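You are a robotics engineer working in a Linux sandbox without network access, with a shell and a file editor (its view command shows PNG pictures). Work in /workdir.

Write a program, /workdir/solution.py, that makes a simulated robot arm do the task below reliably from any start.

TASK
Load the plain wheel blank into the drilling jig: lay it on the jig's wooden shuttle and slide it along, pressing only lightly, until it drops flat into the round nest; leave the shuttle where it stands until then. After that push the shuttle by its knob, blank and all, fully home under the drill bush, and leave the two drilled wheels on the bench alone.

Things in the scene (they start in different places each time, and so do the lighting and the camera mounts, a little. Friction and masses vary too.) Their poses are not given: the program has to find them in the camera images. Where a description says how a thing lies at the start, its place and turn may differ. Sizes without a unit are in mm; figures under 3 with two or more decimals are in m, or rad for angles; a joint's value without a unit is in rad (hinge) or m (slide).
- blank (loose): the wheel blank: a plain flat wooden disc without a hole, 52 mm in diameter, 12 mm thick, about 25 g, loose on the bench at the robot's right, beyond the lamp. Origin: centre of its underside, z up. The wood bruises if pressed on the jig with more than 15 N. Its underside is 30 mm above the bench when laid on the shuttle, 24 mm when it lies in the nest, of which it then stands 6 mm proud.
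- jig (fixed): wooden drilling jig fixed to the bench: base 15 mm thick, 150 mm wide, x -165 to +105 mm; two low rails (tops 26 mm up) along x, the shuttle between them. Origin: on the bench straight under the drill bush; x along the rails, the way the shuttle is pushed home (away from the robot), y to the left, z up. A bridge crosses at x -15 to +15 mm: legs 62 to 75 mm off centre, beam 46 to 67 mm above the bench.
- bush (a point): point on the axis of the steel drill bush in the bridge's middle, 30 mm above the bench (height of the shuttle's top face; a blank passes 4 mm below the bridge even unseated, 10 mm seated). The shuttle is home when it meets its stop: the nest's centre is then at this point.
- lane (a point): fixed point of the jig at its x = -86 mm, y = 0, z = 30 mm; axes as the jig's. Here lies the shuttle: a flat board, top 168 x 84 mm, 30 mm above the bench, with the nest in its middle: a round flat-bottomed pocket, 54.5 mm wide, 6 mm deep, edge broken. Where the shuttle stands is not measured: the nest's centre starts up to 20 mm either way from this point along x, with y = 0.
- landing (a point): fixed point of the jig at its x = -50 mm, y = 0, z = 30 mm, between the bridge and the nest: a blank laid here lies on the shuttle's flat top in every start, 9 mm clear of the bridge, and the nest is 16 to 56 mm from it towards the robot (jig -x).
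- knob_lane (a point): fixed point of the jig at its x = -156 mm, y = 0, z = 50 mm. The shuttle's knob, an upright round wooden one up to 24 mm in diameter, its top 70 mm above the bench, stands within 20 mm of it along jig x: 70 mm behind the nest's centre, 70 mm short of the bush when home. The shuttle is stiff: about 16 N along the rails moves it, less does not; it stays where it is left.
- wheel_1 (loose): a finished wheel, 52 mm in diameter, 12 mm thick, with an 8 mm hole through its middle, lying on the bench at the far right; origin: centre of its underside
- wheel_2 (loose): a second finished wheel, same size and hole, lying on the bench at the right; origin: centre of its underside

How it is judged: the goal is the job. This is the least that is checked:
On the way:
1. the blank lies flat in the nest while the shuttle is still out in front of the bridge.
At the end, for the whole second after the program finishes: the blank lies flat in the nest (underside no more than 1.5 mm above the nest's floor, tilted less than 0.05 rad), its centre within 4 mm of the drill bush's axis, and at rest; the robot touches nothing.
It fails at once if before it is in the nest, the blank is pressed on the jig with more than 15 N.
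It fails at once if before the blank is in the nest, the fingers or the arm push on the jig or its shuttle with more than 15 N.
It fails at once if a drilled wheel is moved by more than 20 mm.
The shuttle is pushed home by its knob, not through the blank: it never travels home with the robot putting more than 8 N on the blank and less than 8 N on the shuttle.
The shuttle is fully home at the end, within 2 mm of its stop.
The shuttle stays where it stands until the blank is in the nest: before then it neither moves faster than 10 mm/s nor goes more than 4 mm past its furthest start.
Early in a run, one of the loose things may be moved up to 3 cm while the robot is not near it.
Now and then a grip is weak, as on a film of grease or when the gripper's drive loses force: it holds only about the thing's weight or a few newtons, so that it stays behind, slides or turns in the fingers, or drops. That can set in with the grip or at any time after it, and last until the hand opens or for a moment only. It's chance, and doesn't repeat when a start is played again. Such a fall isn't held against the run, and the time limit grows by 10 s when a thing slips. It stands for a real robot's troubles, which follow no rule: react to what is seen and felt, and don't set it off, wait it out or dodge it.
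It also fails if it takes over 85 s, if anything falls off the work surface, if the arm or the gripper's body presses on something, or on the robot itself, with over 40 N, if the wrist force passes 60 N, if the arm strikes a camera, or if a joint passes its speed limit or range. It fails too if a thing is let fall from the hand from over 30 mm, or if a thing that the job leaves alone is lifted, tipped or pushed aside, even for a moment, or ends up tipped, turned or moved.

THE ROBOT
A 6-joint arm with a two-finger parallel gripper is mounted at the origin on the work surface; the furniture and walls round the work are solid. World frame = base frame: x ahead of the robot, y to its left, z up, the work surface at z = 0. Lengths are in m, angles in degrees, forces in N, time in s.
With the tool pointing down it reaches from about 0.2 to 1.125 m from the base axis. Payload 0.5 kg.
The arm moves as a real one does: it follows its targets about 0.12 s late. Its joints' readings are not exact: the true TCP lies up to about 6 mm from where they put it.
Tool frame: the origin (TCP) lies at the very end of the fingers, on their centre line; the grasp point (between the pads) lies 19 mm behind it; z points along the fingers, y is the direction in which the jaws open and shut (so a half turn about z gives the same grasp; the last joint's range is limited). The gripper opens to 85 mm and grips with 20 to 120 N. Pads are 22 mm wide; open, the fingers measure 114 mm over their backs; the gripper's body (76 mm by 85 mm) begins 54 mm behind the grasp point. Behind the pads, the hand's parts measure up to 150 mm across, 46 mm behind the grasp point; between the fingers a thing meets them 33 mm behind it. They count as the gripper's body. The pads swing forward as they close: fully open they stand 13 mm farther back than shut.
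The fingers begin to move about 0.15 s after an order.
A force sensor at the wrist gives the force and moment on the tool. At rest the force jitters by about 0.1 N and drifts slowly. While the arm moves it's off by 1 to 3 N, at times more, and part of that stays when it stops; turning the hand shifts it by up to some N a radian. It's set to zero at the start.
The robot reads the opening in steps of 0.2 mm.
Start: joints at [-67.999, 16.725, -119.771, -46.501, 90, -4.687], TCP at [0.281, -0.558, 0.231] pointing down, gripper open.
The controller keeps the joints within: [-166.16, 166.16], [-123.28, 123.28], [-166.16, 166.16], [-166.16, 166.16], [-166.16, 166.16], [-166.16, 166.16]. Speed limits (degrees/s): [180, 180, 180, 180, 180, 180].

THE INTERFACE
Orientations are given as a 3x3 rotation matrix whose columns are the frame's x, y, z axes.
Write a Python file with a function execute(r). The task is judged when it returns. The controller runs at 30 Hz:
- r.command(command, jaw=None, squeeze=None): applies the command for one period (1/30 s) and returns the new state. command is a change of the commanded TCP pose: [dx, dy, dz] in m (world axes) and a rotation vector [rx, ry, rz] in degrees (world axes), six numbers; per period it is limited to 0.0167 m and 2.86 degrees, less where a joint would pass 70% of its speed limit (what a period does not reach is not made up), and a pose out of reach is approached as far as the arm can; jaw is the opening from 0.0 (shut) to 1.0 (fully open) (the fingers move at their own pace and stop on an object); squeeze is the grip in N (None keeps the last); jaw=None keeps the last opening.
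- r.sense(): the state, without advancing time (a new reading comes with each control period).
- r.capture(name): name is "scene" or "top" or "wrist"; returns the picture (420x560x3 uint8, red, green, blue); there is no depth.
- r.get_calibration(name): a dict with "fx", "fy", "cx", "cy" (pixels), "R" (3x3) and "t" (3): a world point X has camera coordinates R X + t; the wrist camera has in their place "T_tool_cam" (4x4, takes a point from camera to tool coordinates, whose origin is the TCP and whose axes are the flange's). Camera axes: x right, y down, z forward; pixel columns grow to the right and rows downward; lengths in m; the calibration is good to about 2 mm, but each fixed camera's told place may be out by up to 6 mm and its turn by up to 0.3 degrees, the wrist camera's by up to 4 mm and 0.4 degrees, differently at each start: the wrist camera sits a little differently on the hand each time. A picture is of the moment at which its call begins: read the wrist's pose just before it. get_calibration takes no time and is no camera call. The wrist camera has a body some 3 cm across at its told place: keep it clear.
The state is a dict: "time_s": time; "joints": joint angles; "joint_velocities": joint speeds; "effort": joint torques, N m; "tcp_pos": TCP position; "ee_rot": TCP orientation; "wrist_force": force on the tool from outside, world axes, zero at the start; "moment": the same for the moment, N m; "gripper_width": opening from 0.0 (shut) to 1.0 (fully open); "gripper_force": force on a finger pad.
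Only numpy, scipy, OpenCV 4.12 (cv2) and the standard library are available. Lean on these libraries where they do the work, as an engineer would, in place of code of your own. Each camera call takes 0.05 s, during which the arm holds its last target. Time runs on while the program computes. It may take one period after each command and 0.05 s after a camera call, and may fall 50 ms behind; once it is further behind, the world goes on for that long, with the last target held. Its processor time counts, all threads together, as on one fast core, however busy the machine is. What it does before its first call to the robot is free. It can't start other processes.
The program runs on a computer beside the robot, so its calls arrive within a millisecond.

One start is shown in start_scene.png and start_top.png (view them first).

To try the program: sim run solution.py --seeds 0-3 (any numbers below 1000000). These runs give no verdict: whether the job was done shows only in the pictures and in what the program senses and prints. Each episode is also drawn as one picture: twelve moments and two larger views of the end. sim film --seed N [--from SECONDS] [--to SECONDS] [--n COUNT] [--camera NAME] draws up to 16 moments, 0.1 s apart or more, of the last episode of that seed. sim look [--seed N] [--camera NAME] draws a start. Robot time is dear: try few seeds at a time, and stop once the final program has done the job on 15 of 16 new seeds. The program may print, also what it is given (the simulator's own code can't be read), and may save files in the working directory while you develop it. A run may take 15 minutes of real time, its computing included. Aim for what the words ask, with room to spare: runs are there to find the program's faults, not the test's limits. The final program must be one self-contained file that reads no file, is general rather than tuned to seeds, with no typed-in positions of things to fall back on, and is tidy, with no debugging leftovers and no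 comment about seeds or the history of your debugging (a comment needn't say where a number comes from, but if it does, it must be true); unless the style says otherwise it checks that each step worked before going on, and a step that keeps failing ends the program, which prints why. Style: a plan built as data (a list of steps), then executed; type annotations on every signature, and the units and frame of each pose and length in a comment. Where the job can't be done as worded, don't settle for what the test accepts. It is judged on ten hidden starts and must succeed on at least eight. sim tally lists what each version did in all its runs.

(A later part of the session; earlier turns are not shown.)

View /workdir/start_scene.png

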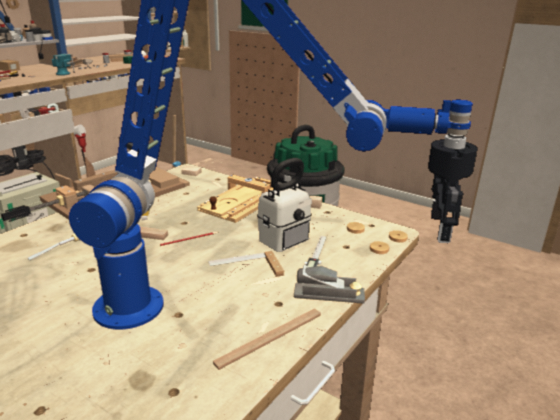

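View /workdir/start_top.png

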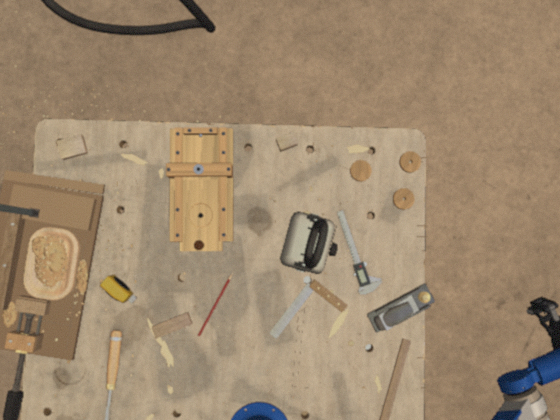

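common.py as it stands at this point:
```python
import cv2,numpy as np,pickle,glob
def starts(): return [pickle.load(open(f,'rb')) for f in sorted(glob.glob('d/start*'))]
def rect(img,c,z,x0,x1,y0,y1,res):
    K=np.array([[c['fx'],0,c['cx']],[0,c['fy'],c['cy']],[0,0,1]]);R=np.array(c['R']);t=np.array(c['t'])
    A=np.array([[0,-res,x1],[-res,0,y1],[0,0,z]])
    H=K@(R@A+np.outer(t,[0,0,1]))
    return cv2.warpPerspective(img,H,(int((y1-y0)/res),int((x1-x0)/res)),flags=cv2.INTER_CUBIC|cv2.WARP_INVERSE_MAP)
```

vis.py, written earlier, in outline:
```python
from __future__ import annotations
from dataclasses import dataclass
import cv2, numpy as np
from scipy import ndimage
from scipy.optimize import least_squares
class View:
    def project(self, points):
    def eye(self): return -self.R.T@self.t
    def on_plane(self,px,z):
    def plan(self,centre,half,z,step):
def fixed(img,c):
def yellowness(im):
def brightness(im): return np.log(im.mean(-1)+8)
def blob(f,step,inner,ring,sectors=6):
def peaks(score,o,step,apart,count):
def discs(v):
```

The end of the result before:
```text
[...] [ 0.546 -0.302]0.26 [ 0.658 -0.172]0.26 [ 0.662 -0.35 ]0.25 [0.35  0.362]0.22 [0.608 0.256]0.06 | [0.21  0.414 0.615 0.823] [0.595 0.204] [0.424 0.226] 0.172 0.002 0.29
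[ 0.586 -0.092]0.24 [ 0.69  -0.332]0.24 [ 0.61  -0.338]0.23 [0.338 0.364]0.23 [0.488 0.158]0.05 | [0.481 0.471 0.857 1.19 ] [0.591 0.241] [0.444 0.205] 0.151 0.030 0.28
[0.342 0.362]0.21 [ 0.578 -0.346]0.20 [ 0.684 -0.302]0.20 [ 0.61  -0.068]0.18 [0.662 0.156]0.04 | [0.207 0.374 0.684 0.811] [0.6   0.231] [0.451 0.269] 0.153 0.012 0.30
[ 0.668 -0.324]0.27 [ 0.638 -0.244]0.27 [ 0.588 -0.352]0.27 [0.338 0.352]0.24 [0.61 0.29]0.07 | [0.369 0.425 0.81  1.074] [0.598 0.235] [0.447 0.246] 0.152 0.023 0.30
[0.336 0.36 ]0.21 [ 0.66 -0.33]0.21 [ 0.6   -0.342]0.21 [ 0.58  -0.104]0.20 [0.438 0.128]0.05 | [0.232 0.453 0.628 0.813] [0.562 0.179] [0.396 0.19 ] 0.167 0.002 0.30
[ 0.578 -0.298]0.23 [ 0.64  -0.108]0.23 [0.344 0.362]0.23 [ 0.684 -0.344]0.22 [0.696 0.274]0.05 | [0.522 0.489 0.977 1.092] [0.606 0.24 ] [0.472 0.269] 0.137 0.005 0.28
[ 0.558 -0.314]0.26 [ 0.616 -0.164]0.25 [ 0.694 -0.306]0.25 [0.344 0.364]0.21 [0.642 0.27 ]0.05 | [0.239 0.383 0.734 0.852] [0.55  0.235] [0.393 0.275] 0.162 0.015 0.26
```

```bash
cd /workdir; cat > explib.py <<'E'
import pickle,time
from scipy.spatial.transform import Rotation as Rot
def down(yaw):
    c,s=np.cos(yaw),np.sin(yaw)
    return np.array([[c,s,0],[s,-c,0],[0,0,-1.]])
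class Arm:
    def __init__(s,r):
        s.r=r; s.s=r.sense(); s.p=s.s['tcp_pos'].copy(); s.R=s.s['ee_rot'].copy(); s.log=[]; s.pics=[]; s.tag=''
    def step(s,p=None,R=None,**k):
        p=s.p if p is None else p; R=s.R if R is None else R
        s.s=s.r.command(np.r_[p-s.p,Rot.from_matrix(R@s.R.T).as_rotvec(degrees=True)],**k); s.p=np.array(p);s.R=R
        s.log.append((s.tag,s.p.copy(),s.s))
    def wait(s,t,**k):
        for _ in range(int(t*30)): s.step(**k)
    def move(s,p,yaw=None,v=0.25):
        p=np.array(p,float);p0=s.p.copy();R0=s.R;R=R0 if yaw is None else down(yaw)
        w=Rot.from_matrix(R@R0.T).as_rotvec()
        n=int(30*max(1.6*np.linalg.norm(p-p0)/v,1.6*np.linalg.norm(w)/1.2,0.4))
        for i in range(1,n+1):
            u=(1-np.cos(np.pi*i/n))/2
            s.step(p0+u*(p-p0),Rot.from_rotvec(u*w).as_matrix()@R0)
    def pic(s,name):
        s.wait(0.4); st=s.r.sense(); s.pics.append((name,st,s.r.capture('wrist'),s.r.get_calibration('wrist')))
    def touch(s,v,f):
        s.wait(0.4);f0=s.s['wrist_force'][2]
        while s.s['wrist_force'][2]-f0<f and s.p[2]>-0.025: s.step(s.p-[0,0,v/30])
        s.wait(0.6)
E
cat > e1.py <<'E'
def execute(r):
    v=fixed(r.capture('top'),r.get_calibration('top'))
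    a=Arm(r)
    D=[p for p,s in discs(v)[:4] if p[1]<0]; b=max(D,key=lambda p:p[1]); J=jig(v)[0]
    yaw=np.arctan2(*(J[4]-J[5])[::-1]); n=J[6]
    a.tag='go';a.move([*b,0.2],0);a.pic('b200')
    a.move([*b,0.10]);a.pic('b100')
    a.move([*b,0.05]);a.pic('b50')
    a.move([*b,0.05],-1.2);a.pic('b50r')
    a.move([*b,0.05],0.8);a.pic('b50l')
    a.move([*b,0.05],0)
    for w in (0.75,52/85,0.3,0):
        a.wait(0.6,jaw=w);a.pic('w%.2f'%w)
    a.move([*b,0.022]);a.tag='touch_closed';a.touch(0.004,4)
    a.tag='go';a.move([*b,0.03]);a.wait(0.8,jaw=0.8);a.move([*b,0.006]);a.tag='touch_open';a.touch(0.004,4);a.pic('touch')
    a.tag='go';a.move(a.p+[0,0,0.011]);a.wait(1.0,jaw=0,squeeze=30);a.pic('grip')
    a.move([*b,0.10]);a.pic('lift')
    a.move([0.6,b[1],0.10]);a.move([0.6,0.05,0.10],yaw);a.move([*n,0.10]);a.pic('n100')
    e=np.array([np.cos(yaw),np.sin(yaw)])
    a.move([*(n-0.04*e),0.10]);a.pic('n100b')
    a.move([*(n-0.04*e),0.15]);a.pic('n150b')
    a.move([*(n),0.10]);a.move([*(n),0.055]);a.pic('n55')
    a.move([*(n+0.02*e),0.055]);a.pic('l55')
    a.move([*(n+0.02*e),0.046]);a.tag='land';a.touch(0.003,3);a.pic('land')
    a.tag='slide'
    for i in range(90): a.step(a.p-np.r_[e,0]*0.02/90)
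    a.pic('slid');a.tag='seat';a.touch(0.003,3);a.pic('seat')
    a.tag='go';a.wait(0.8,jaw=0.85);a.pic('open');a.move(a.p+[0,0,0.05]);a.pic('above')
    pickle.dump((a.log,a.pics,b,J),open('d/e1.pk','wb'))
E
(sed '/^if __name__/,$d' vis.py | grep -v __future__; cat explib.py e1.py) > x.py; sim run x.py --seeds 2
python3 -c "
from common import *
log,pics,b,J=pickle.load(open('d/e1.pk','rb'))
ims=[cv2.putText(p[2][:,:,::-1].copy(),p[0],(5,25),0,0.8,(0,0,255),2) for p in pics]
while len(ims)%12: ims.append(ims[0]*0)
for k in range(len(ims)//12): cv2.imwrite(f'm{k}.png',np.vstack([np.hstack(ims[i:i+4]) for i in range(12*k,12*k+12,4)]))
"
```

View /workdir/m0.png

View /workdir/m1.png

```text
seed 2: stopped at 7.92 s: the arm or the gripper's body pressed on something with over 40 N (arm forearm on work_lamp_c8) (7.92 s, 0.24 s of it while the program computed)
  peaks (forces smoothed over 0.04 s; joint_speed as a share of its limit): {'wrist_N': 2.3, 'joint_speed': 0.38}
seed 2 drawn, picture: /workdir/pics/film_21_2.png
1 run
Traceback (most recent call last):
  File "<string>", line 3, in <module>
    log,pics,b,J=pickle.load(open('d/e1.pk','rb'))
                             ~~~~^^^^^^^^^^^^^^^^
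FileNotFoundError: [Errno 2] No such file or directory: 'd/e1.pk'
```

```text
The path /workdir/m0.png does not exist. Please provide a valid path.
```

```text
The path /workdir/m1.png does not exist. Please provide a valid path.
```

View /workdir/pics/film_21_2.png

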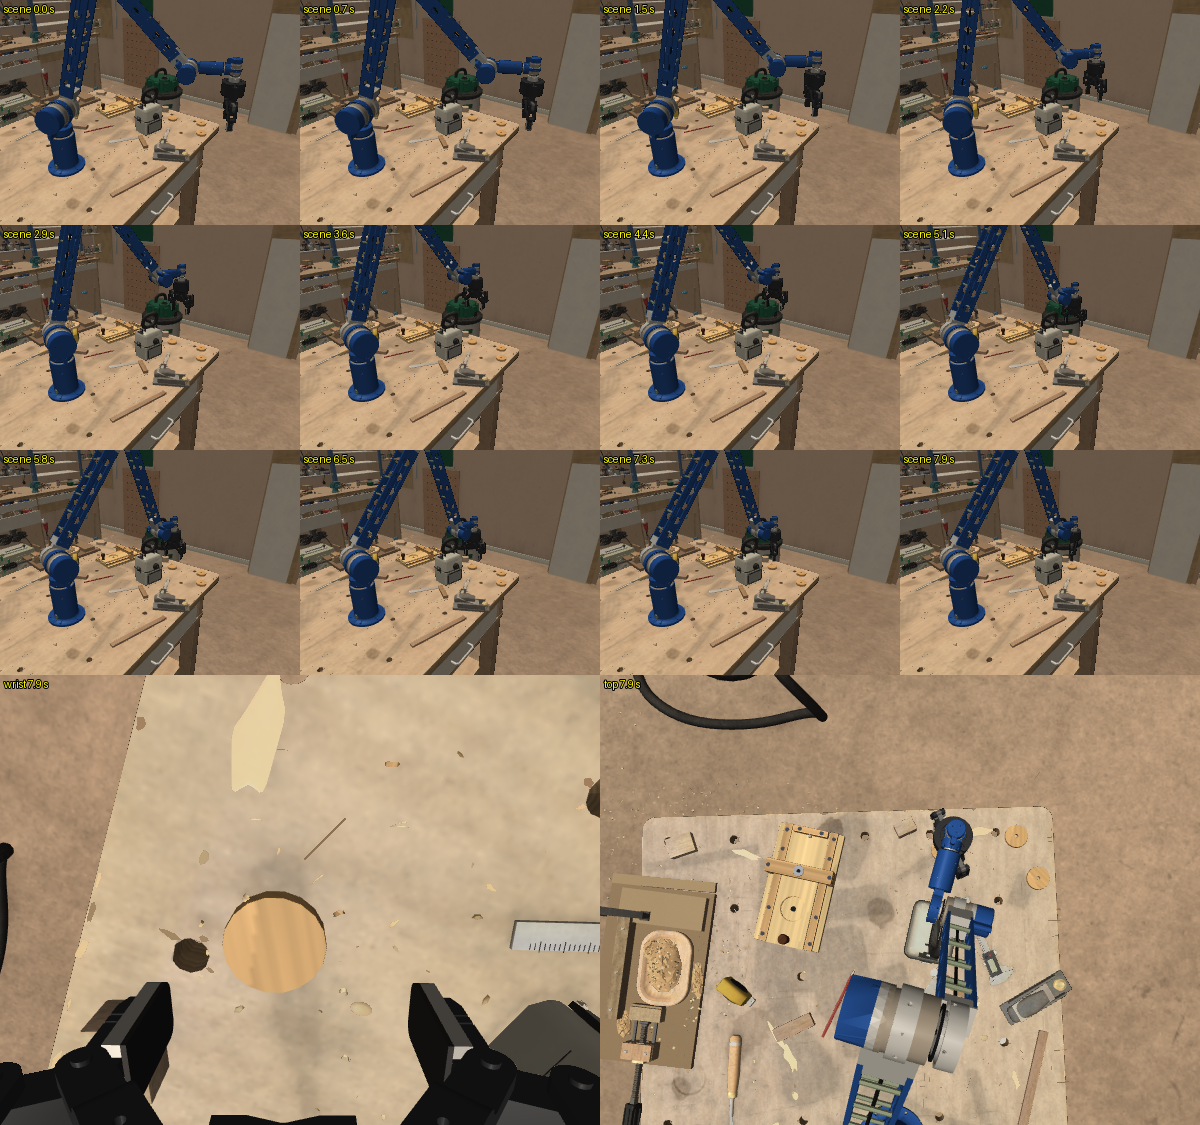

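```bash
cd /workdir; sim film --seed 2 --from 5.5 --to 7.9 --n 4 --camera scene
cat > e2.py <<'E'
def execute(r):
    a=Arm(r); out=[]
    def snap():
        a.wait(0.4); out.append((r.sense(),{n:(r.capture(n),r.get_calibration(n)) for n in ('scene','top','wrist')}))
    snap()
    a.move([0.55,-0.3,0.25],0,v=0.4);snap()
    a.move([0.62,-0.1,0.16],0,v=0.4);snap()
    for w in ([0,0.35,0],[0.3,0,0]):
        R0=down(0)
        for i in range(1,21): a.step(R=Rot.from_rotvec(np.array(w)*i/20).as_matrix()@R0)
        snap()
        for i in range(19,-1,-1): a.step(R=Rot.from_rotvec(np.array(w)*i/20).as_matrix()@R0)
    a.move([0.55,-0.1,0.3],0,v=0.4);snap()
    a.move([0.45,0.2,0.2],0,v=0.4);snap()
    pickle.dump((a.log,out),open('d/e2.pk','wb'))
E
(sed '/^if __name__/,$d' vis.py | grep -v __future__; cat explib.py e2.py) > x.py; sim run x.py --seeds 2
python3 -c "
from common import *
log,out=pickle.load(open('d/e2.pk','rb'))
ims=[cv2.resize(o[1]['scene'][0][40:280,160:480,::-1],None,fx=2,fy=2,interpolation=cv2.INTER_CUBIC) for o in out[:6]]
cv2.imwrite('m.png',np.vstack([np.hstack(ims[:3]),np.hstack(ims[3:])]))
for o in out: print(o[0]['joints'].round(1),o[0]['tcp_pos'].round(4),o[0]['wrist_force'].round(1))
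"; ls -t pics | head -3
```

View /workdir/m.png

```text
picture: /workdir/pics/part_0_2.png
seed 2: ran (12.08 s)
  peaks (forces smoothed over 0.04 s; joint_speed as a share of its limit): {'wrist_N': 1.59, 'joint_speed': 0.26}
seed 2 drawn, picture: /workdir/pics/film_22_2.png
1 run
[ -68.    16.8 -119.8  -46.5   90.    -4.7] [ 0.2804 -0.5576  0.2301] [ 0.1 -0.  -0. ]
[ -33.4   15.2 -118.6  -43.9   90.1  -33.4] [ 0.5499 -0.3008  0.2512] [-0.3  0.4  0.1]
[ -13.9   23.6 -122.4  -56.1   90.1  -13.9] [ 0.6207 -0.1005  0.1614] [-0.   0.   0.3]
[ -12.5   26.  -110.8  -27.3   85.8  -11.7] [ 0.6189 -0.1009  0.1605] [ 0.1  0.1 -0.5]
[ -19.2   24.2 -120.5  -48.8  106.2  -20.1] [ 0.6201 -0.0994  0.1588] [ 0.1  0.2 -0. ]
[ -15.6    5.1 -123.3  -38.5   90.   -15.6] [ 0.5499 -0.1002  0.3009] [ 0.  -0.  -0.2]
[  17.9    8.8 -137.1  -56.1   89.9   17.9] [0.4508 0.1988 0.2019] [-0.   0.1 -0.4]
film_22_2.png
part_0_2.png
film_21_2.png
```

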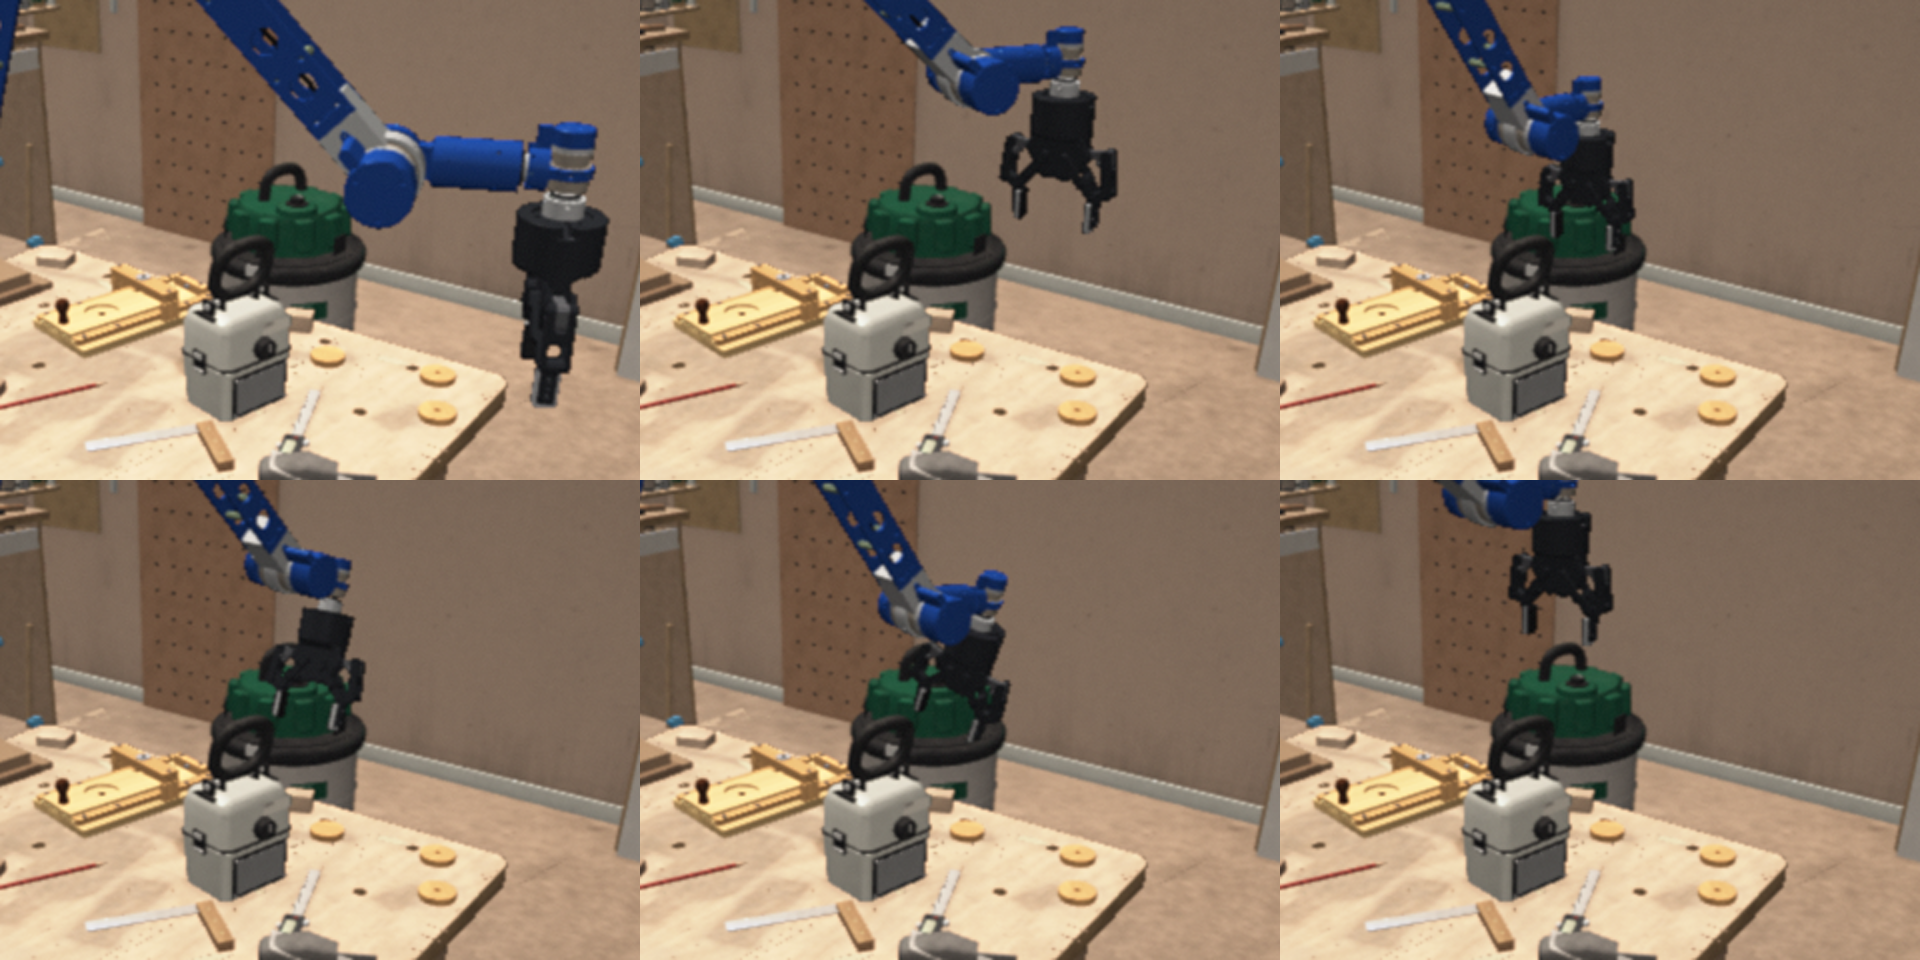

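```bash
cd /workdir; cat > fk.py <<'E'
from common import *
from vis import *
from scipy.spatial.transform import Rotation as Rot
np.set_printoptions(precision=4,suppress=True)
log,out=pickle.load(open('d/e2.pk','rb'))
Q=np.radians([l[2]['joints'] for l in log]);P=np.array([l[2]['tcp_pos'] for l in log]);Rr=np.array([l[2]['ee_rot'] for l in log])
def chain(q):
    R1=Rot.from_euler('z',q[0]).as_matrix()
    R2=R1@Rot.from_euler('y',q[1]).as_matrix()
    R3=R2@Rot.from_euler('y',-q[2]).as_matrix()
    R4=R3@Rot.from_euler('y',q[3]).as_matrix()
    return R1,R2,R3,R4
A=[]
for q,R in zip(Q,Rr):
    R1,R2,R3,R4=chain(q)
    A.append(np.c_[[0,0,1],R1[:,1],R2[:,2],R3[:,2],R4[:,2],R[:,2],R3[:,0],R4[:,0]])
A=np.vstack(A);x,res,_,sv=np.linalg.lstsq(A,P.ravel(),rcond=None);print(x,np.abs(A@x-P.ravel()).max(),sv)
o=out[0];v=fixed(*o[1]['scene']);R1,R2,R3,R4=chain(np.radians(o[0]['joints']))
w=o[0]['tcp_pos']-x[5]*o[0]['ee_rot'][:,2];j4=w-x[4]*R4[:,2]-x[7]*R4[:,0];print(w,j4)
im=cv2.resize(v.image[:,:,::-1],None,fx=4,fy=4,interpolation=cv2.INTER_CUBIC)
for p in [w,j4,o[0]['tcp_pos']]+[j4+R1[:,1]*k for k in (-.1,-.05,.05,.1)]: cv2.circle(im,tuple((v.project(p)*4+1.5).astype(int)),4,(0,0,255),-1)
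cv2.imwrite('m.png',im[200:1200,900:2100])
t=fixed(*o[1]['top'])
cv2.imwrite('m2.png',cv2.resize(t.image[190:300,270:380,::-1],None,fx=8,fy=8,interpolation=cv2.INTER_CUBIC))
t=fixed(*out[2][1]['top'])
cv2.imwrite('m3.png',cv2.resize(t.image[60:360,220:480,::-1],None,fx=4,fy=4,interpolation=cv2.INTER_CUBIC))
E
python3 fk.py
```

View /workdir/m.png

View /workdir/m2.png

View /workdir/m3.png

```text
[0.2419 0.0511 0.5574 0.4589 0.1466 0.2115 0.     0.    ] 8.881784197001252e-16 [37.9075 24.4291 17.0914  1.9951  1.5529  1.4987  1.0123  0.6782]
[ 0.2806 -0.5581  0.4417] [ 0.2257 -0.4222  0.4421]
```

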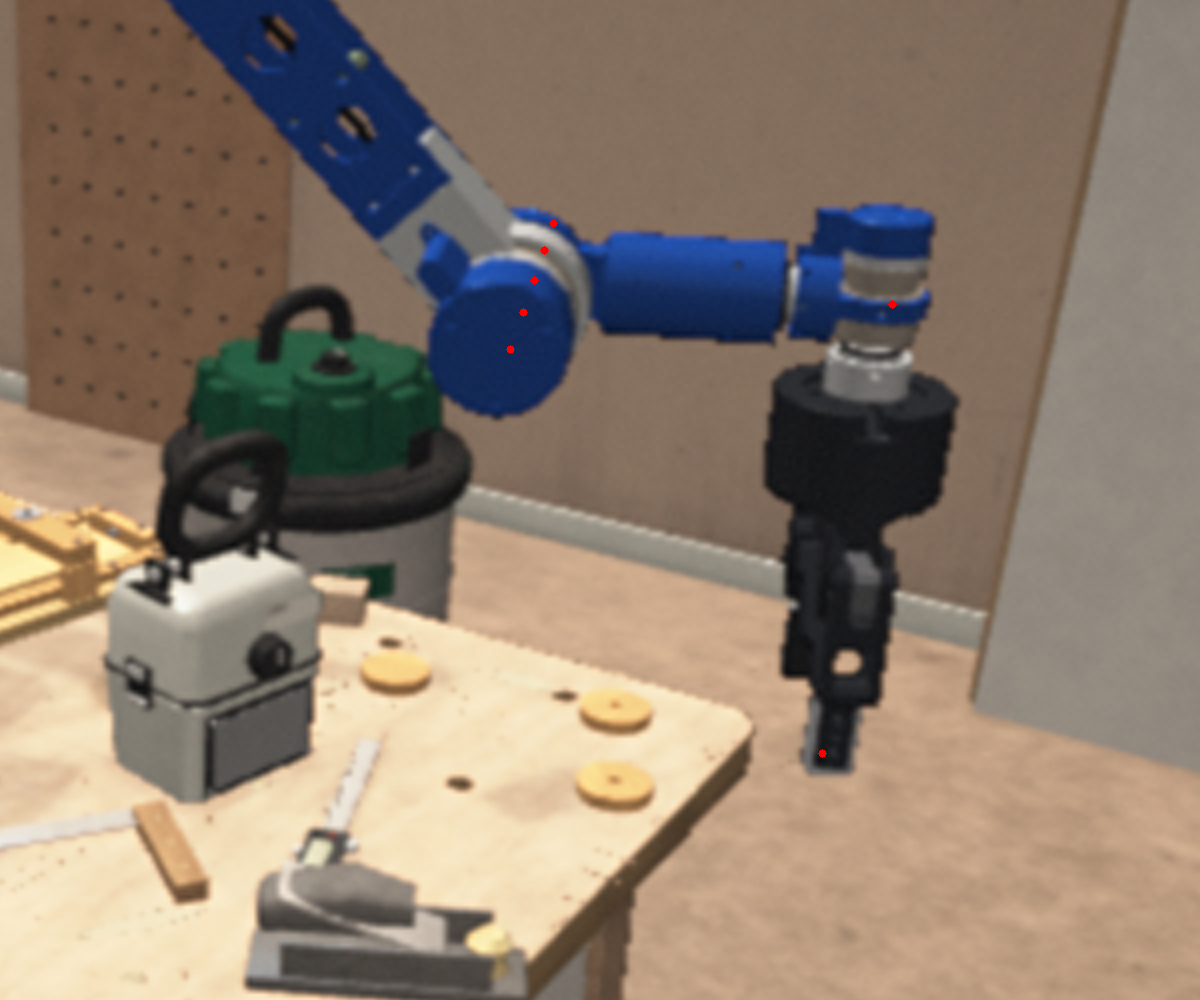

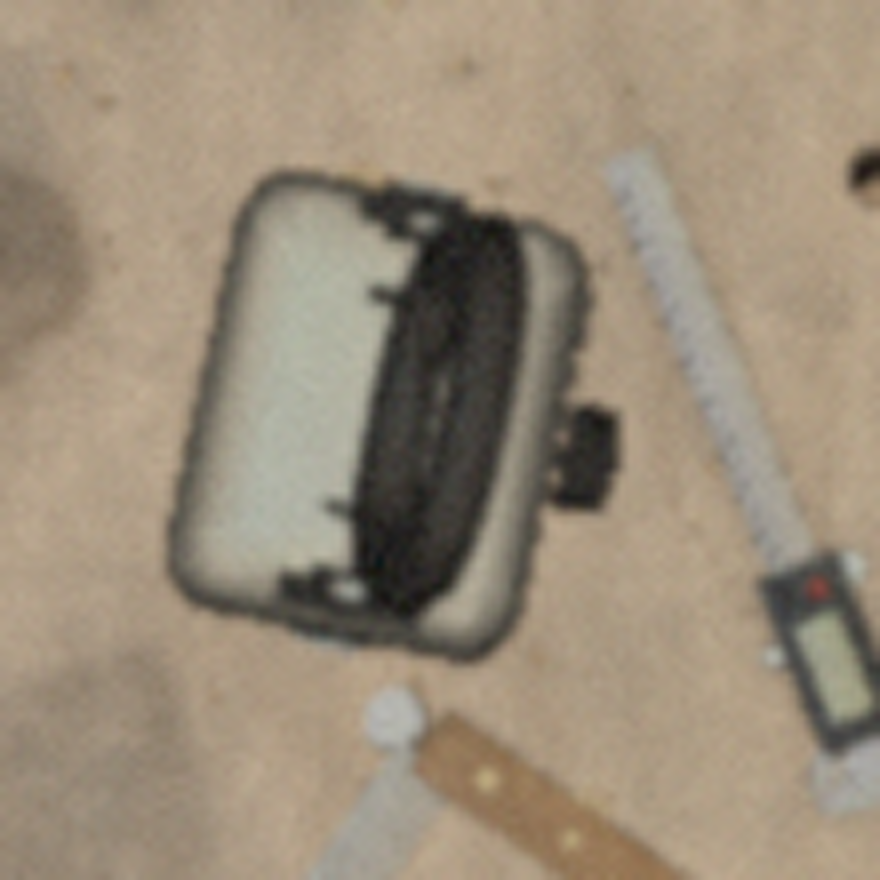

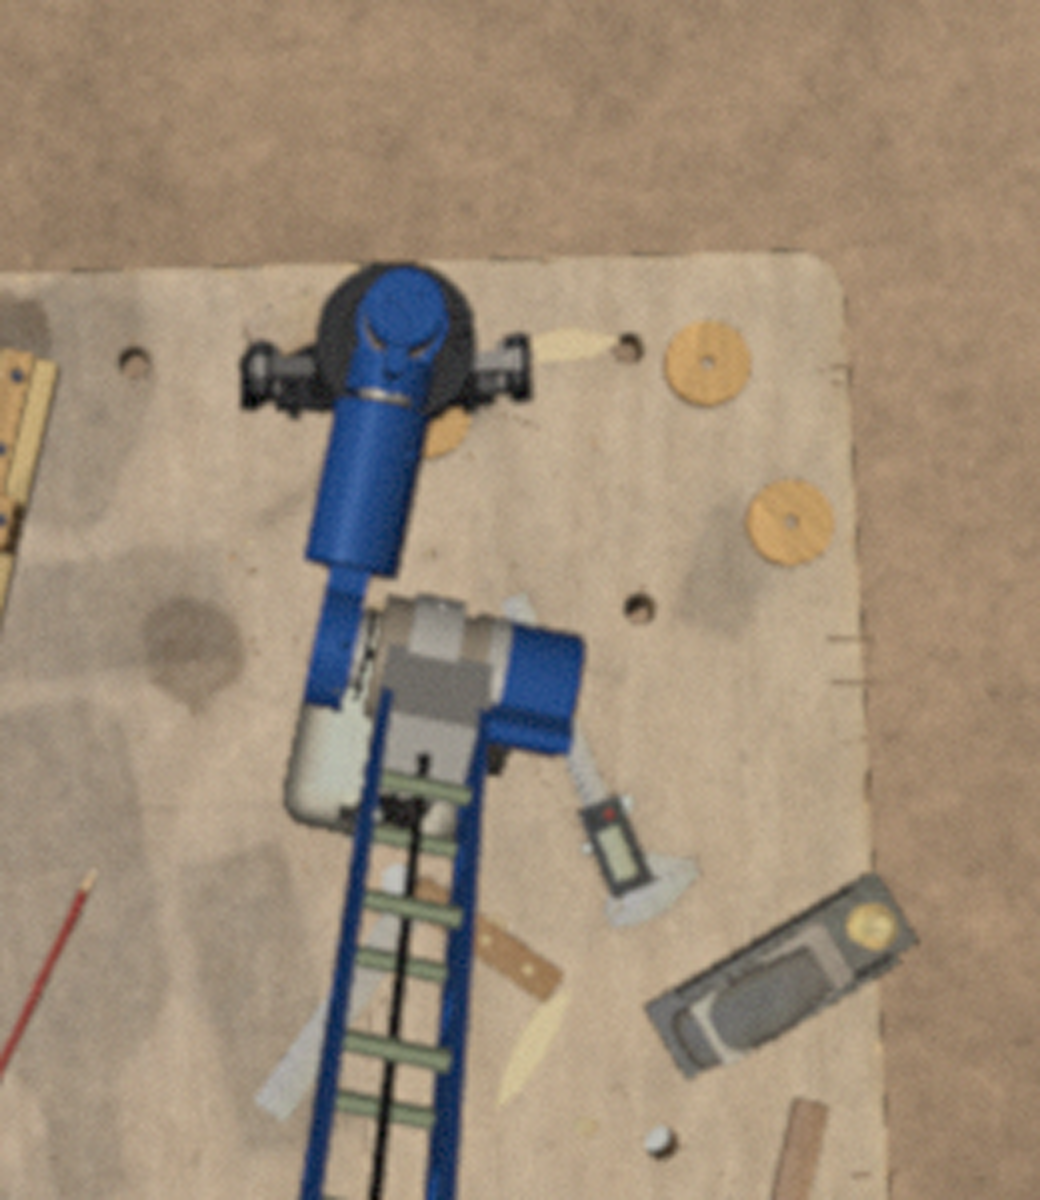

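```bash
cd /workdir; cat > lamp.py <<'E'
from common import *
from vis import *
np.set_printoptions(precision=3,suppress=True)
log,out=pickle.load(open('d/e2.pk','rb'))
o=out[0];v=fixed(*o[1]['scene']);t=fixed(*o[1]['top'])
def tri(a,b):
    X=cv2.triangulatePoints(v.K@np.c_[v.R,v.t],t.K@np.c_[t.R,t.t],np.array(a,float),np.array(b,float));X=X[:3,0]/X[3,0];return X,v.project(X),t.project(X)
print(tri((283,158),(328,238)))
for z in (0.2,0.22,0.24):print(z,t.on_plane([[330,217],[321,267],[335,235],[315,245]],z))
print(t.on_plane([[304,211],[343,221],[331,272],[291,263]],0.08))
t2=fixed(*out[2][1]['top']);print(out[2][0]['tcp_pos'],t2.on_plane(np.array([[305,700],[575,745],[585,640],[440,600]])/4+[220,60],0.375))
# carve with all starts
g=np.stack(np.meshgrid(np.arange(0.3,0.55,.004),np.arange(-.2,0.05,.004),np.arange(0.15,0.3,.004),indexing='ij'),-1).reshape(-1,3)
for d in starts()[:20]:
    ok=np.ones(len(g),bool)
    for n in ('scene','top'):
        w=fixed(*d[n]);p=np.round(w.project(g)).astype(int);ok&=w.image[p[:,1],p[:,0]].max(1)<75
    print(g[ok].min(0),g[ok].max(0),g[ok].mean(0))
E
python3 lamp.py
```

View /workdir/pics/part_0_2.png

```text
(array([ 0.454, -0.111,  0.24 ]), array([284.544, 157.883]), array([326.881, 238.884]))
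0.2 [[ 0.5   -0.122  0.2  ]
 [ 0.398 -0.1    0.2  ]
 [ 0.463 -0.131  0.2  ]
 [ 0.444 -0.089  0.2  ]]
0.22 [[ 0.499 -0.121  0.22 ]
 [ 0.399 -0.099  0.22 ]
 [ 0.462 -0.129  0.22 ]
 [ 0.443 -0.088  0.22 ]]
0.24 [[ 0.497 -0.119  0.24 ]
 [ 0.399 -0.098  0.24 ]
 [ 0.461 -0.128  0.24 ]
 [ 0.443 -0.087  0.24 ]]
[[ 0.524 -0.072  0.08 ]
 [ 0.499 -0.16   0.08 ]
 [ 0.385 -0.129  0.08 ]
 [ 0.408 -0.039  0.08 ]]
[ 0.621 -0.101  0.161] [[ 0.458 -0.049  0.375]
 [ 0.435 -0.167  0.375]
 [ 0.481 -0.173  0.375]
 [ 0.5   -0.11   0.375]]
[ 0.36 -0.2   0.15] [ 0.504 -0.048  0.298] [ 0.448 -0.109  0.217]
[ 0.368 -0.2    0.15 ] [ 0.508 -0.088  0.298] [ 0.455 -0.114  0.212]
[ 0.368 -0.2    0.15 ] [ 0.508 -0.056  0.298] [ 0.449 -0.116  0.22 ]
[ 0.368 -0.2    0.15 ] [ 0.512 -0.072  0.298] [ 0.451 -0.113  0.217]
[ 0.36 -0.2   0.15] [ 0.508 -0.048  0.298] [ 0.446 -0.112  0.216]
[ 0.36 -0.2   0.15] [ 0.504 -0.048  0.298] [ 0.444 -0.111  0.222]
[ 0.368 -0.2    0.15 ] [ 0.504 -0.072  0.298] [ 0.447 -0.112  0.23 ]
[ 0.368 -0.2    0.15 ] [ 0.508 -0.052  0.298] [ 0.448 -0.114  0.212]
[ 0.36 -0.2   0.15] [ 0.504 -0.056  0.298] [ 0.448 -0.118  0.222]
[ 0.364 -0.2    0.15 ] [ 0.512 -0.048  0.298] [ 0.449 -0.111  0.22 ]
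[ 0.396 -0.192  0.15 ] [ 0.504 -0.084  0.298] [ 0.451 -0.11   0.218]
[ 0.356 -0.2    0.15 ] [ 0.496 -0.08   0.298] [ 0.438 -0.114  0.223]
[ 0.364 -0.2    0.15 ] [ 0.508 -0.052  0.298] [ 0.449 -0.113  0.221]
[ 0.376 -0.2    0.15 ] [ 0.516 -0.052  0.298] [ 0.457 -0.11   0.219]
[ 0.36 -0.2   0.15] [ 0.504 -0.048  0.298] [ 0.448 -0.106  0.218]
[ 0.388 -0.2    0.15 ] [ 0.504 -0.052  0.298] [ 0.45  -0.111  0.212]
[ 0.38 -0.2   0.15] [ 0.5   -0.056  0.298] [ 0.444 -0.117  0.218]
[ 0.36 -0.2   0.15] [ 0.5   -0.056  0.298] [ 0.443 -0.113  0.218]
[ 0.364 -0.2    0.15 ] [ 0.508 -0.052  0.298] [ 0.451 -0.112  0.221]
[ 0.364 -0.2    0.15 ] [ 0.512 -0.044  0.298] [ 0.452 -0.109  0.214]
```

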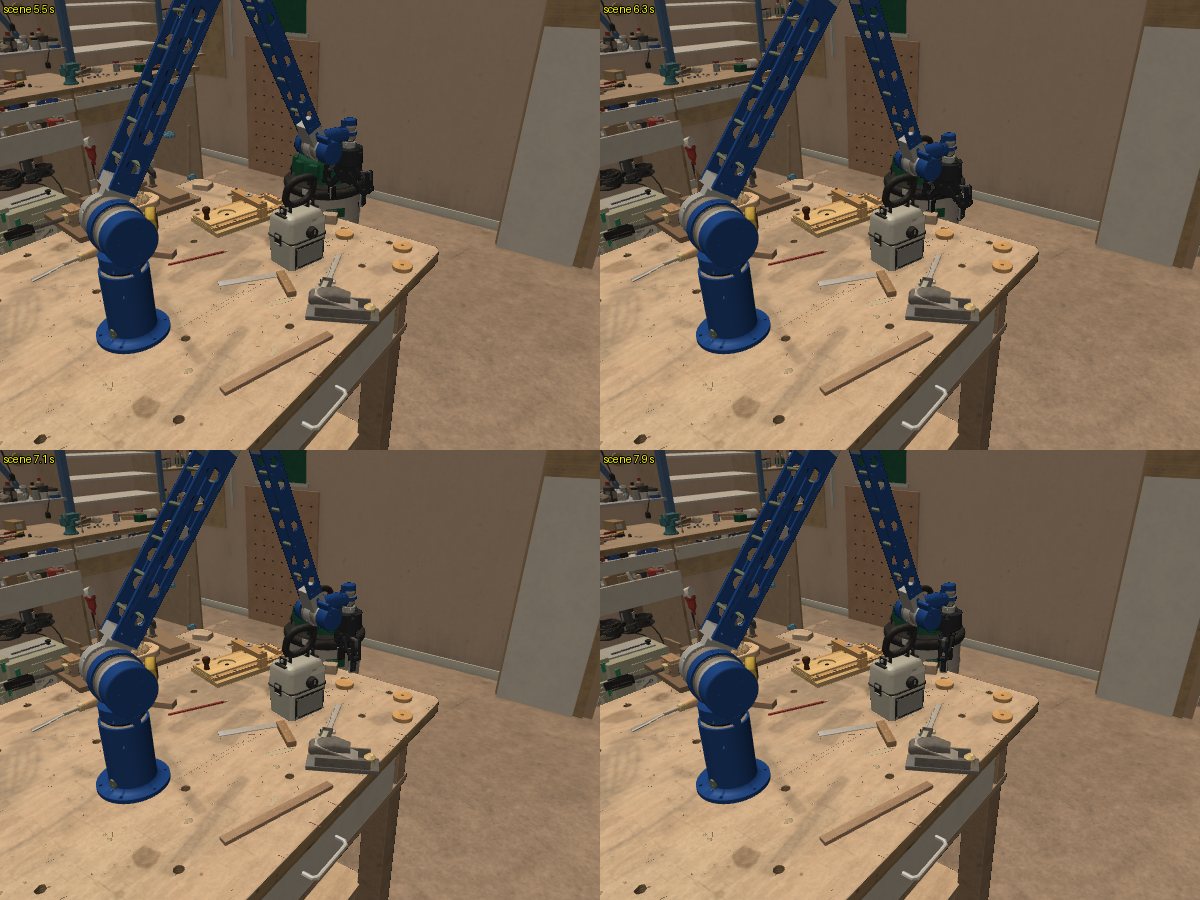

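```bash
cd /workdir; cat > clear.py <<'E'
import numpy as np
from scipy.spatial.distance import cdist
def arm(p,head,th):
    up=np.array([np.sin(th)*np.cos(head),np.sin(th)*np.sin(head),np.cos(th)])
    w=p+.2115*up
    q1=np.arctan2(w[1],w[0])-np.arcsin(.0511/np.hypot(*w[:2]))
    lat=np.array([-np.sin(q1),np.cos(q1),0]);rad=np.array([np.cos(q1),np.sin(q1),0])
    l=np.cross(lat,up);l/=np.linalg.norm(l);j4=w-.1466*l
    r,z=j4@rad,j4[2]-.2419;d=np.hypot(r,z);a=np.arctan2(z,r)+np.arccos((.5574**2+d*d-.4589**2)/(2*.5574*d))
    el=rad*.5574*np.cos(a)+[0,0,.2419+.5574*np.sin(a)]
    P=np.vstack([np.linspace(j4+.0*lat,j4-.09*lat,6),np.linspace(j4-.051*lat,el,20),np.linspace(j4,w,8),np.linspace(w,p+.09*up,5)])
    return P
u=np.linspace(0,2*np.pi,40)
H=np.c_[.449+.043*np.cos(u),-.109-.009*np.cos(u),.195+.035*np.sin(u)]
f=lambda p,h,t:cdist(arm(np.array(p),h,t),H).min()-.04-.012
print('crash',f([.632,-.102,.05],0,0))
for b in [(.632,-.102),(.61,-.068),(.586,-.092),(.58,-.104),(.555,-.11),(.59,-.16),(.56,-.16),(.588,-.192),(.542,-.234),(.52,-.21),(.52,-.256),(.48,-.288),(.664,-.22),(.6,0),(.58,0.05)]:
    s=str(b)
    for t in (0,20,25,30,35):
        hs=np.arange(-80,61,10);c=[f([*b,.008],np.radians(h),np.radians(t)) for h in hs]
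        s+=f' | {t}: {max(c)*1e3:4.0f}@{hs[np.argmax(c)]:3d}'
    print(s)
    print('      30:',np.round([f([*b,.008],np.radians(h),np.radians(30))*1e3 for h in hs]))
E
python3 clear.py; python3 -c "
from common import *
S=starts()
ims=[d['wrist'][0][250:390,60:460,::-1] for d in S[:12]]
cv2.imwrite('m.png',np.vstack([np.hstack(ims[i:i+3]) for i in range(0,12,3)]))
print([np.round(d['wrist'][1]['T_tool_cam'][:3,3],4) for d in S[:6]])"
```

View /workdir/m.png

```text
crash -0.01549961687150837
(0.632, -0.102) | 0:  -50@-80 | 20:   33@-10 | 25:   55@-10 | 30:   75@-10 | 35:   94@-10
      30: [ 3. 19. 35. 50. 61. 69. 74. 75. 74. 69. 60. 48. 35. 20.  6.]
(0.61, -0.068) | 0:  -42@-80 | 20:   12@  0 | 25:   32@-10 | 30:   53@-10 | 35:   73@-10
      30: [-30. -10.   7.  22.  34.  44.  50.  53.  52.  49.  44.  37.  29.  21.
  15.]
(0.586, -0.092) | 0:  -45@-80 | 20:   -3@-10 | 25:   16@-10 | 30:   35@-10 | 35:   54@-10
      30: [-22. -14.  -2.  11.  22.  30.  34.  35.  34.  29.  20.  10.  -1.  -9.
 -13.]
(0.58, -0.104) | 0:  -45@-80 | 20:   -5@-10 | 25:   14@-10 | 30:   32@-10 | 35:   51@-10
      30: [-12.  -8.   1.  11.  21.  27.  32.  32.  30.  24.  16.   3.  -9. -20.
 -24.]
(0.555, -0.11) | 0:  -42@-80 | 20:  -17@-20 | 25:   -2@-20 | 30:   14@-10 | 35:   32@-10
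      30: [ -6.  -7.  -5.  -0.   6.  12.  14.  14.  12.   6.  -3. -14. -27. -36.
 -33.]
(0.59, -0.16) | 0:  -47@-80 | 20:   13@-30 | 25:   33@-30 | 30:   53@-20 | 35:   73@-20
      30: [ 35.  39.  44.  48.  51.  53.  53.  51.  46.  38.  27.  12.  -5. -25.
 -46.]
(0.56, -0.16) | 0:  -47@-80 | 20:    6@-80 | 25:   20@-80 | 30:   34@-50 | 35:   52@-40
      30: [ 34.  34.  34.  34.  34.  33.  31.  28.  22.  14.   3. -11. -27. -43.
 -41.]
(0.588, -0.192) | 0:  -25@-80 | 20:   32@-60 | 25:   51@-50 | 30:   70@-40 | 35:   89@-40
      30: [ 62.  65.  68.  69.  70.  68.  65.  59.  52.  42.  29.  13.  -5. -26.
 -48.]
(0.542, -0.234) | 0:   10@-80 | 20:   67@-80 | 25:   82@-80 | 30:   97@-80 | 35:  112@-80
      30: [ 97.  95.  93.  88.  82.  74.  64.  53.  39.  23.   5. -15. -35. -44.
 -42.]
(0.52, -0.21) | 0:   -4@-80 | 20:   50@-80 | 25:   64@-80 | 30:   78@-80 | 35:   93@-80
      30: [ 78.  75.  71.  65.  58.  49.  39.  27.  14.  -1. -16. -31. -45. -43.
 -39.]
(0.52, -0.256) | 0:   29@-80 | 20:   87@-80 | 25:  102@-80 | 30:  117@-80 | 35:  132@-80
      30: [117. 114. 110. 104.  96.  85.  73.  59.  43.  26.   7. -13. -30. -35.
 -35.]
(0.48, -0.288) | 0:   60@-80 | 20:  117@-80 | 25:  132@-80 | 30:  148@-80 | 35:  163@-80
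      30: [148. 144. 138. 130. 119. 107.  93.  77.  60.  42.  25.  10.  -2. -10.
 -18.]
(0.664, -0.22) | 0:   10@-80 | 20:   96@-30 | 25:  118@-30 | 30:  139@-30 | 35:  159@-40
      30: [109. 119. 128. 134. 138. 139. 138. 133. 125. 113. 100.  84.  65.  45.
  23.]
(0.6, 0) | 0:  -20@-80 | 20:   35@ 60 | 25:   50@ 60 | 30:   66@ 40 | 35:   84@ 30
      30: [-46. -34. -15.   2.  17.  28.  39.  48.  55.  60.  64.  66.  66.  65.
  65.]
(0.58, 0.05) | 0:   13@-80 | 20:   70@ 60 | 25:   85@ 60 | 30:  100@ 60 | 35:  115@ 60
      30: [-39. -47. -32. -13.   6.  23.  39.  53.  66.  76.  84.  91.  95.  98.
 100.]
[array([ 0.0777,  0.0036, -0.1428]), array([ 0.0777,  0.0036, -0.1428]), array([ 0.0777,  0.0036, -0.1428]), array([ 0.0777,  0.0036, -0.1428]), array([ 0.0777,  0.0036, -0.1428]), array([ 0.0777,  0.0036, -0.1428])]
```

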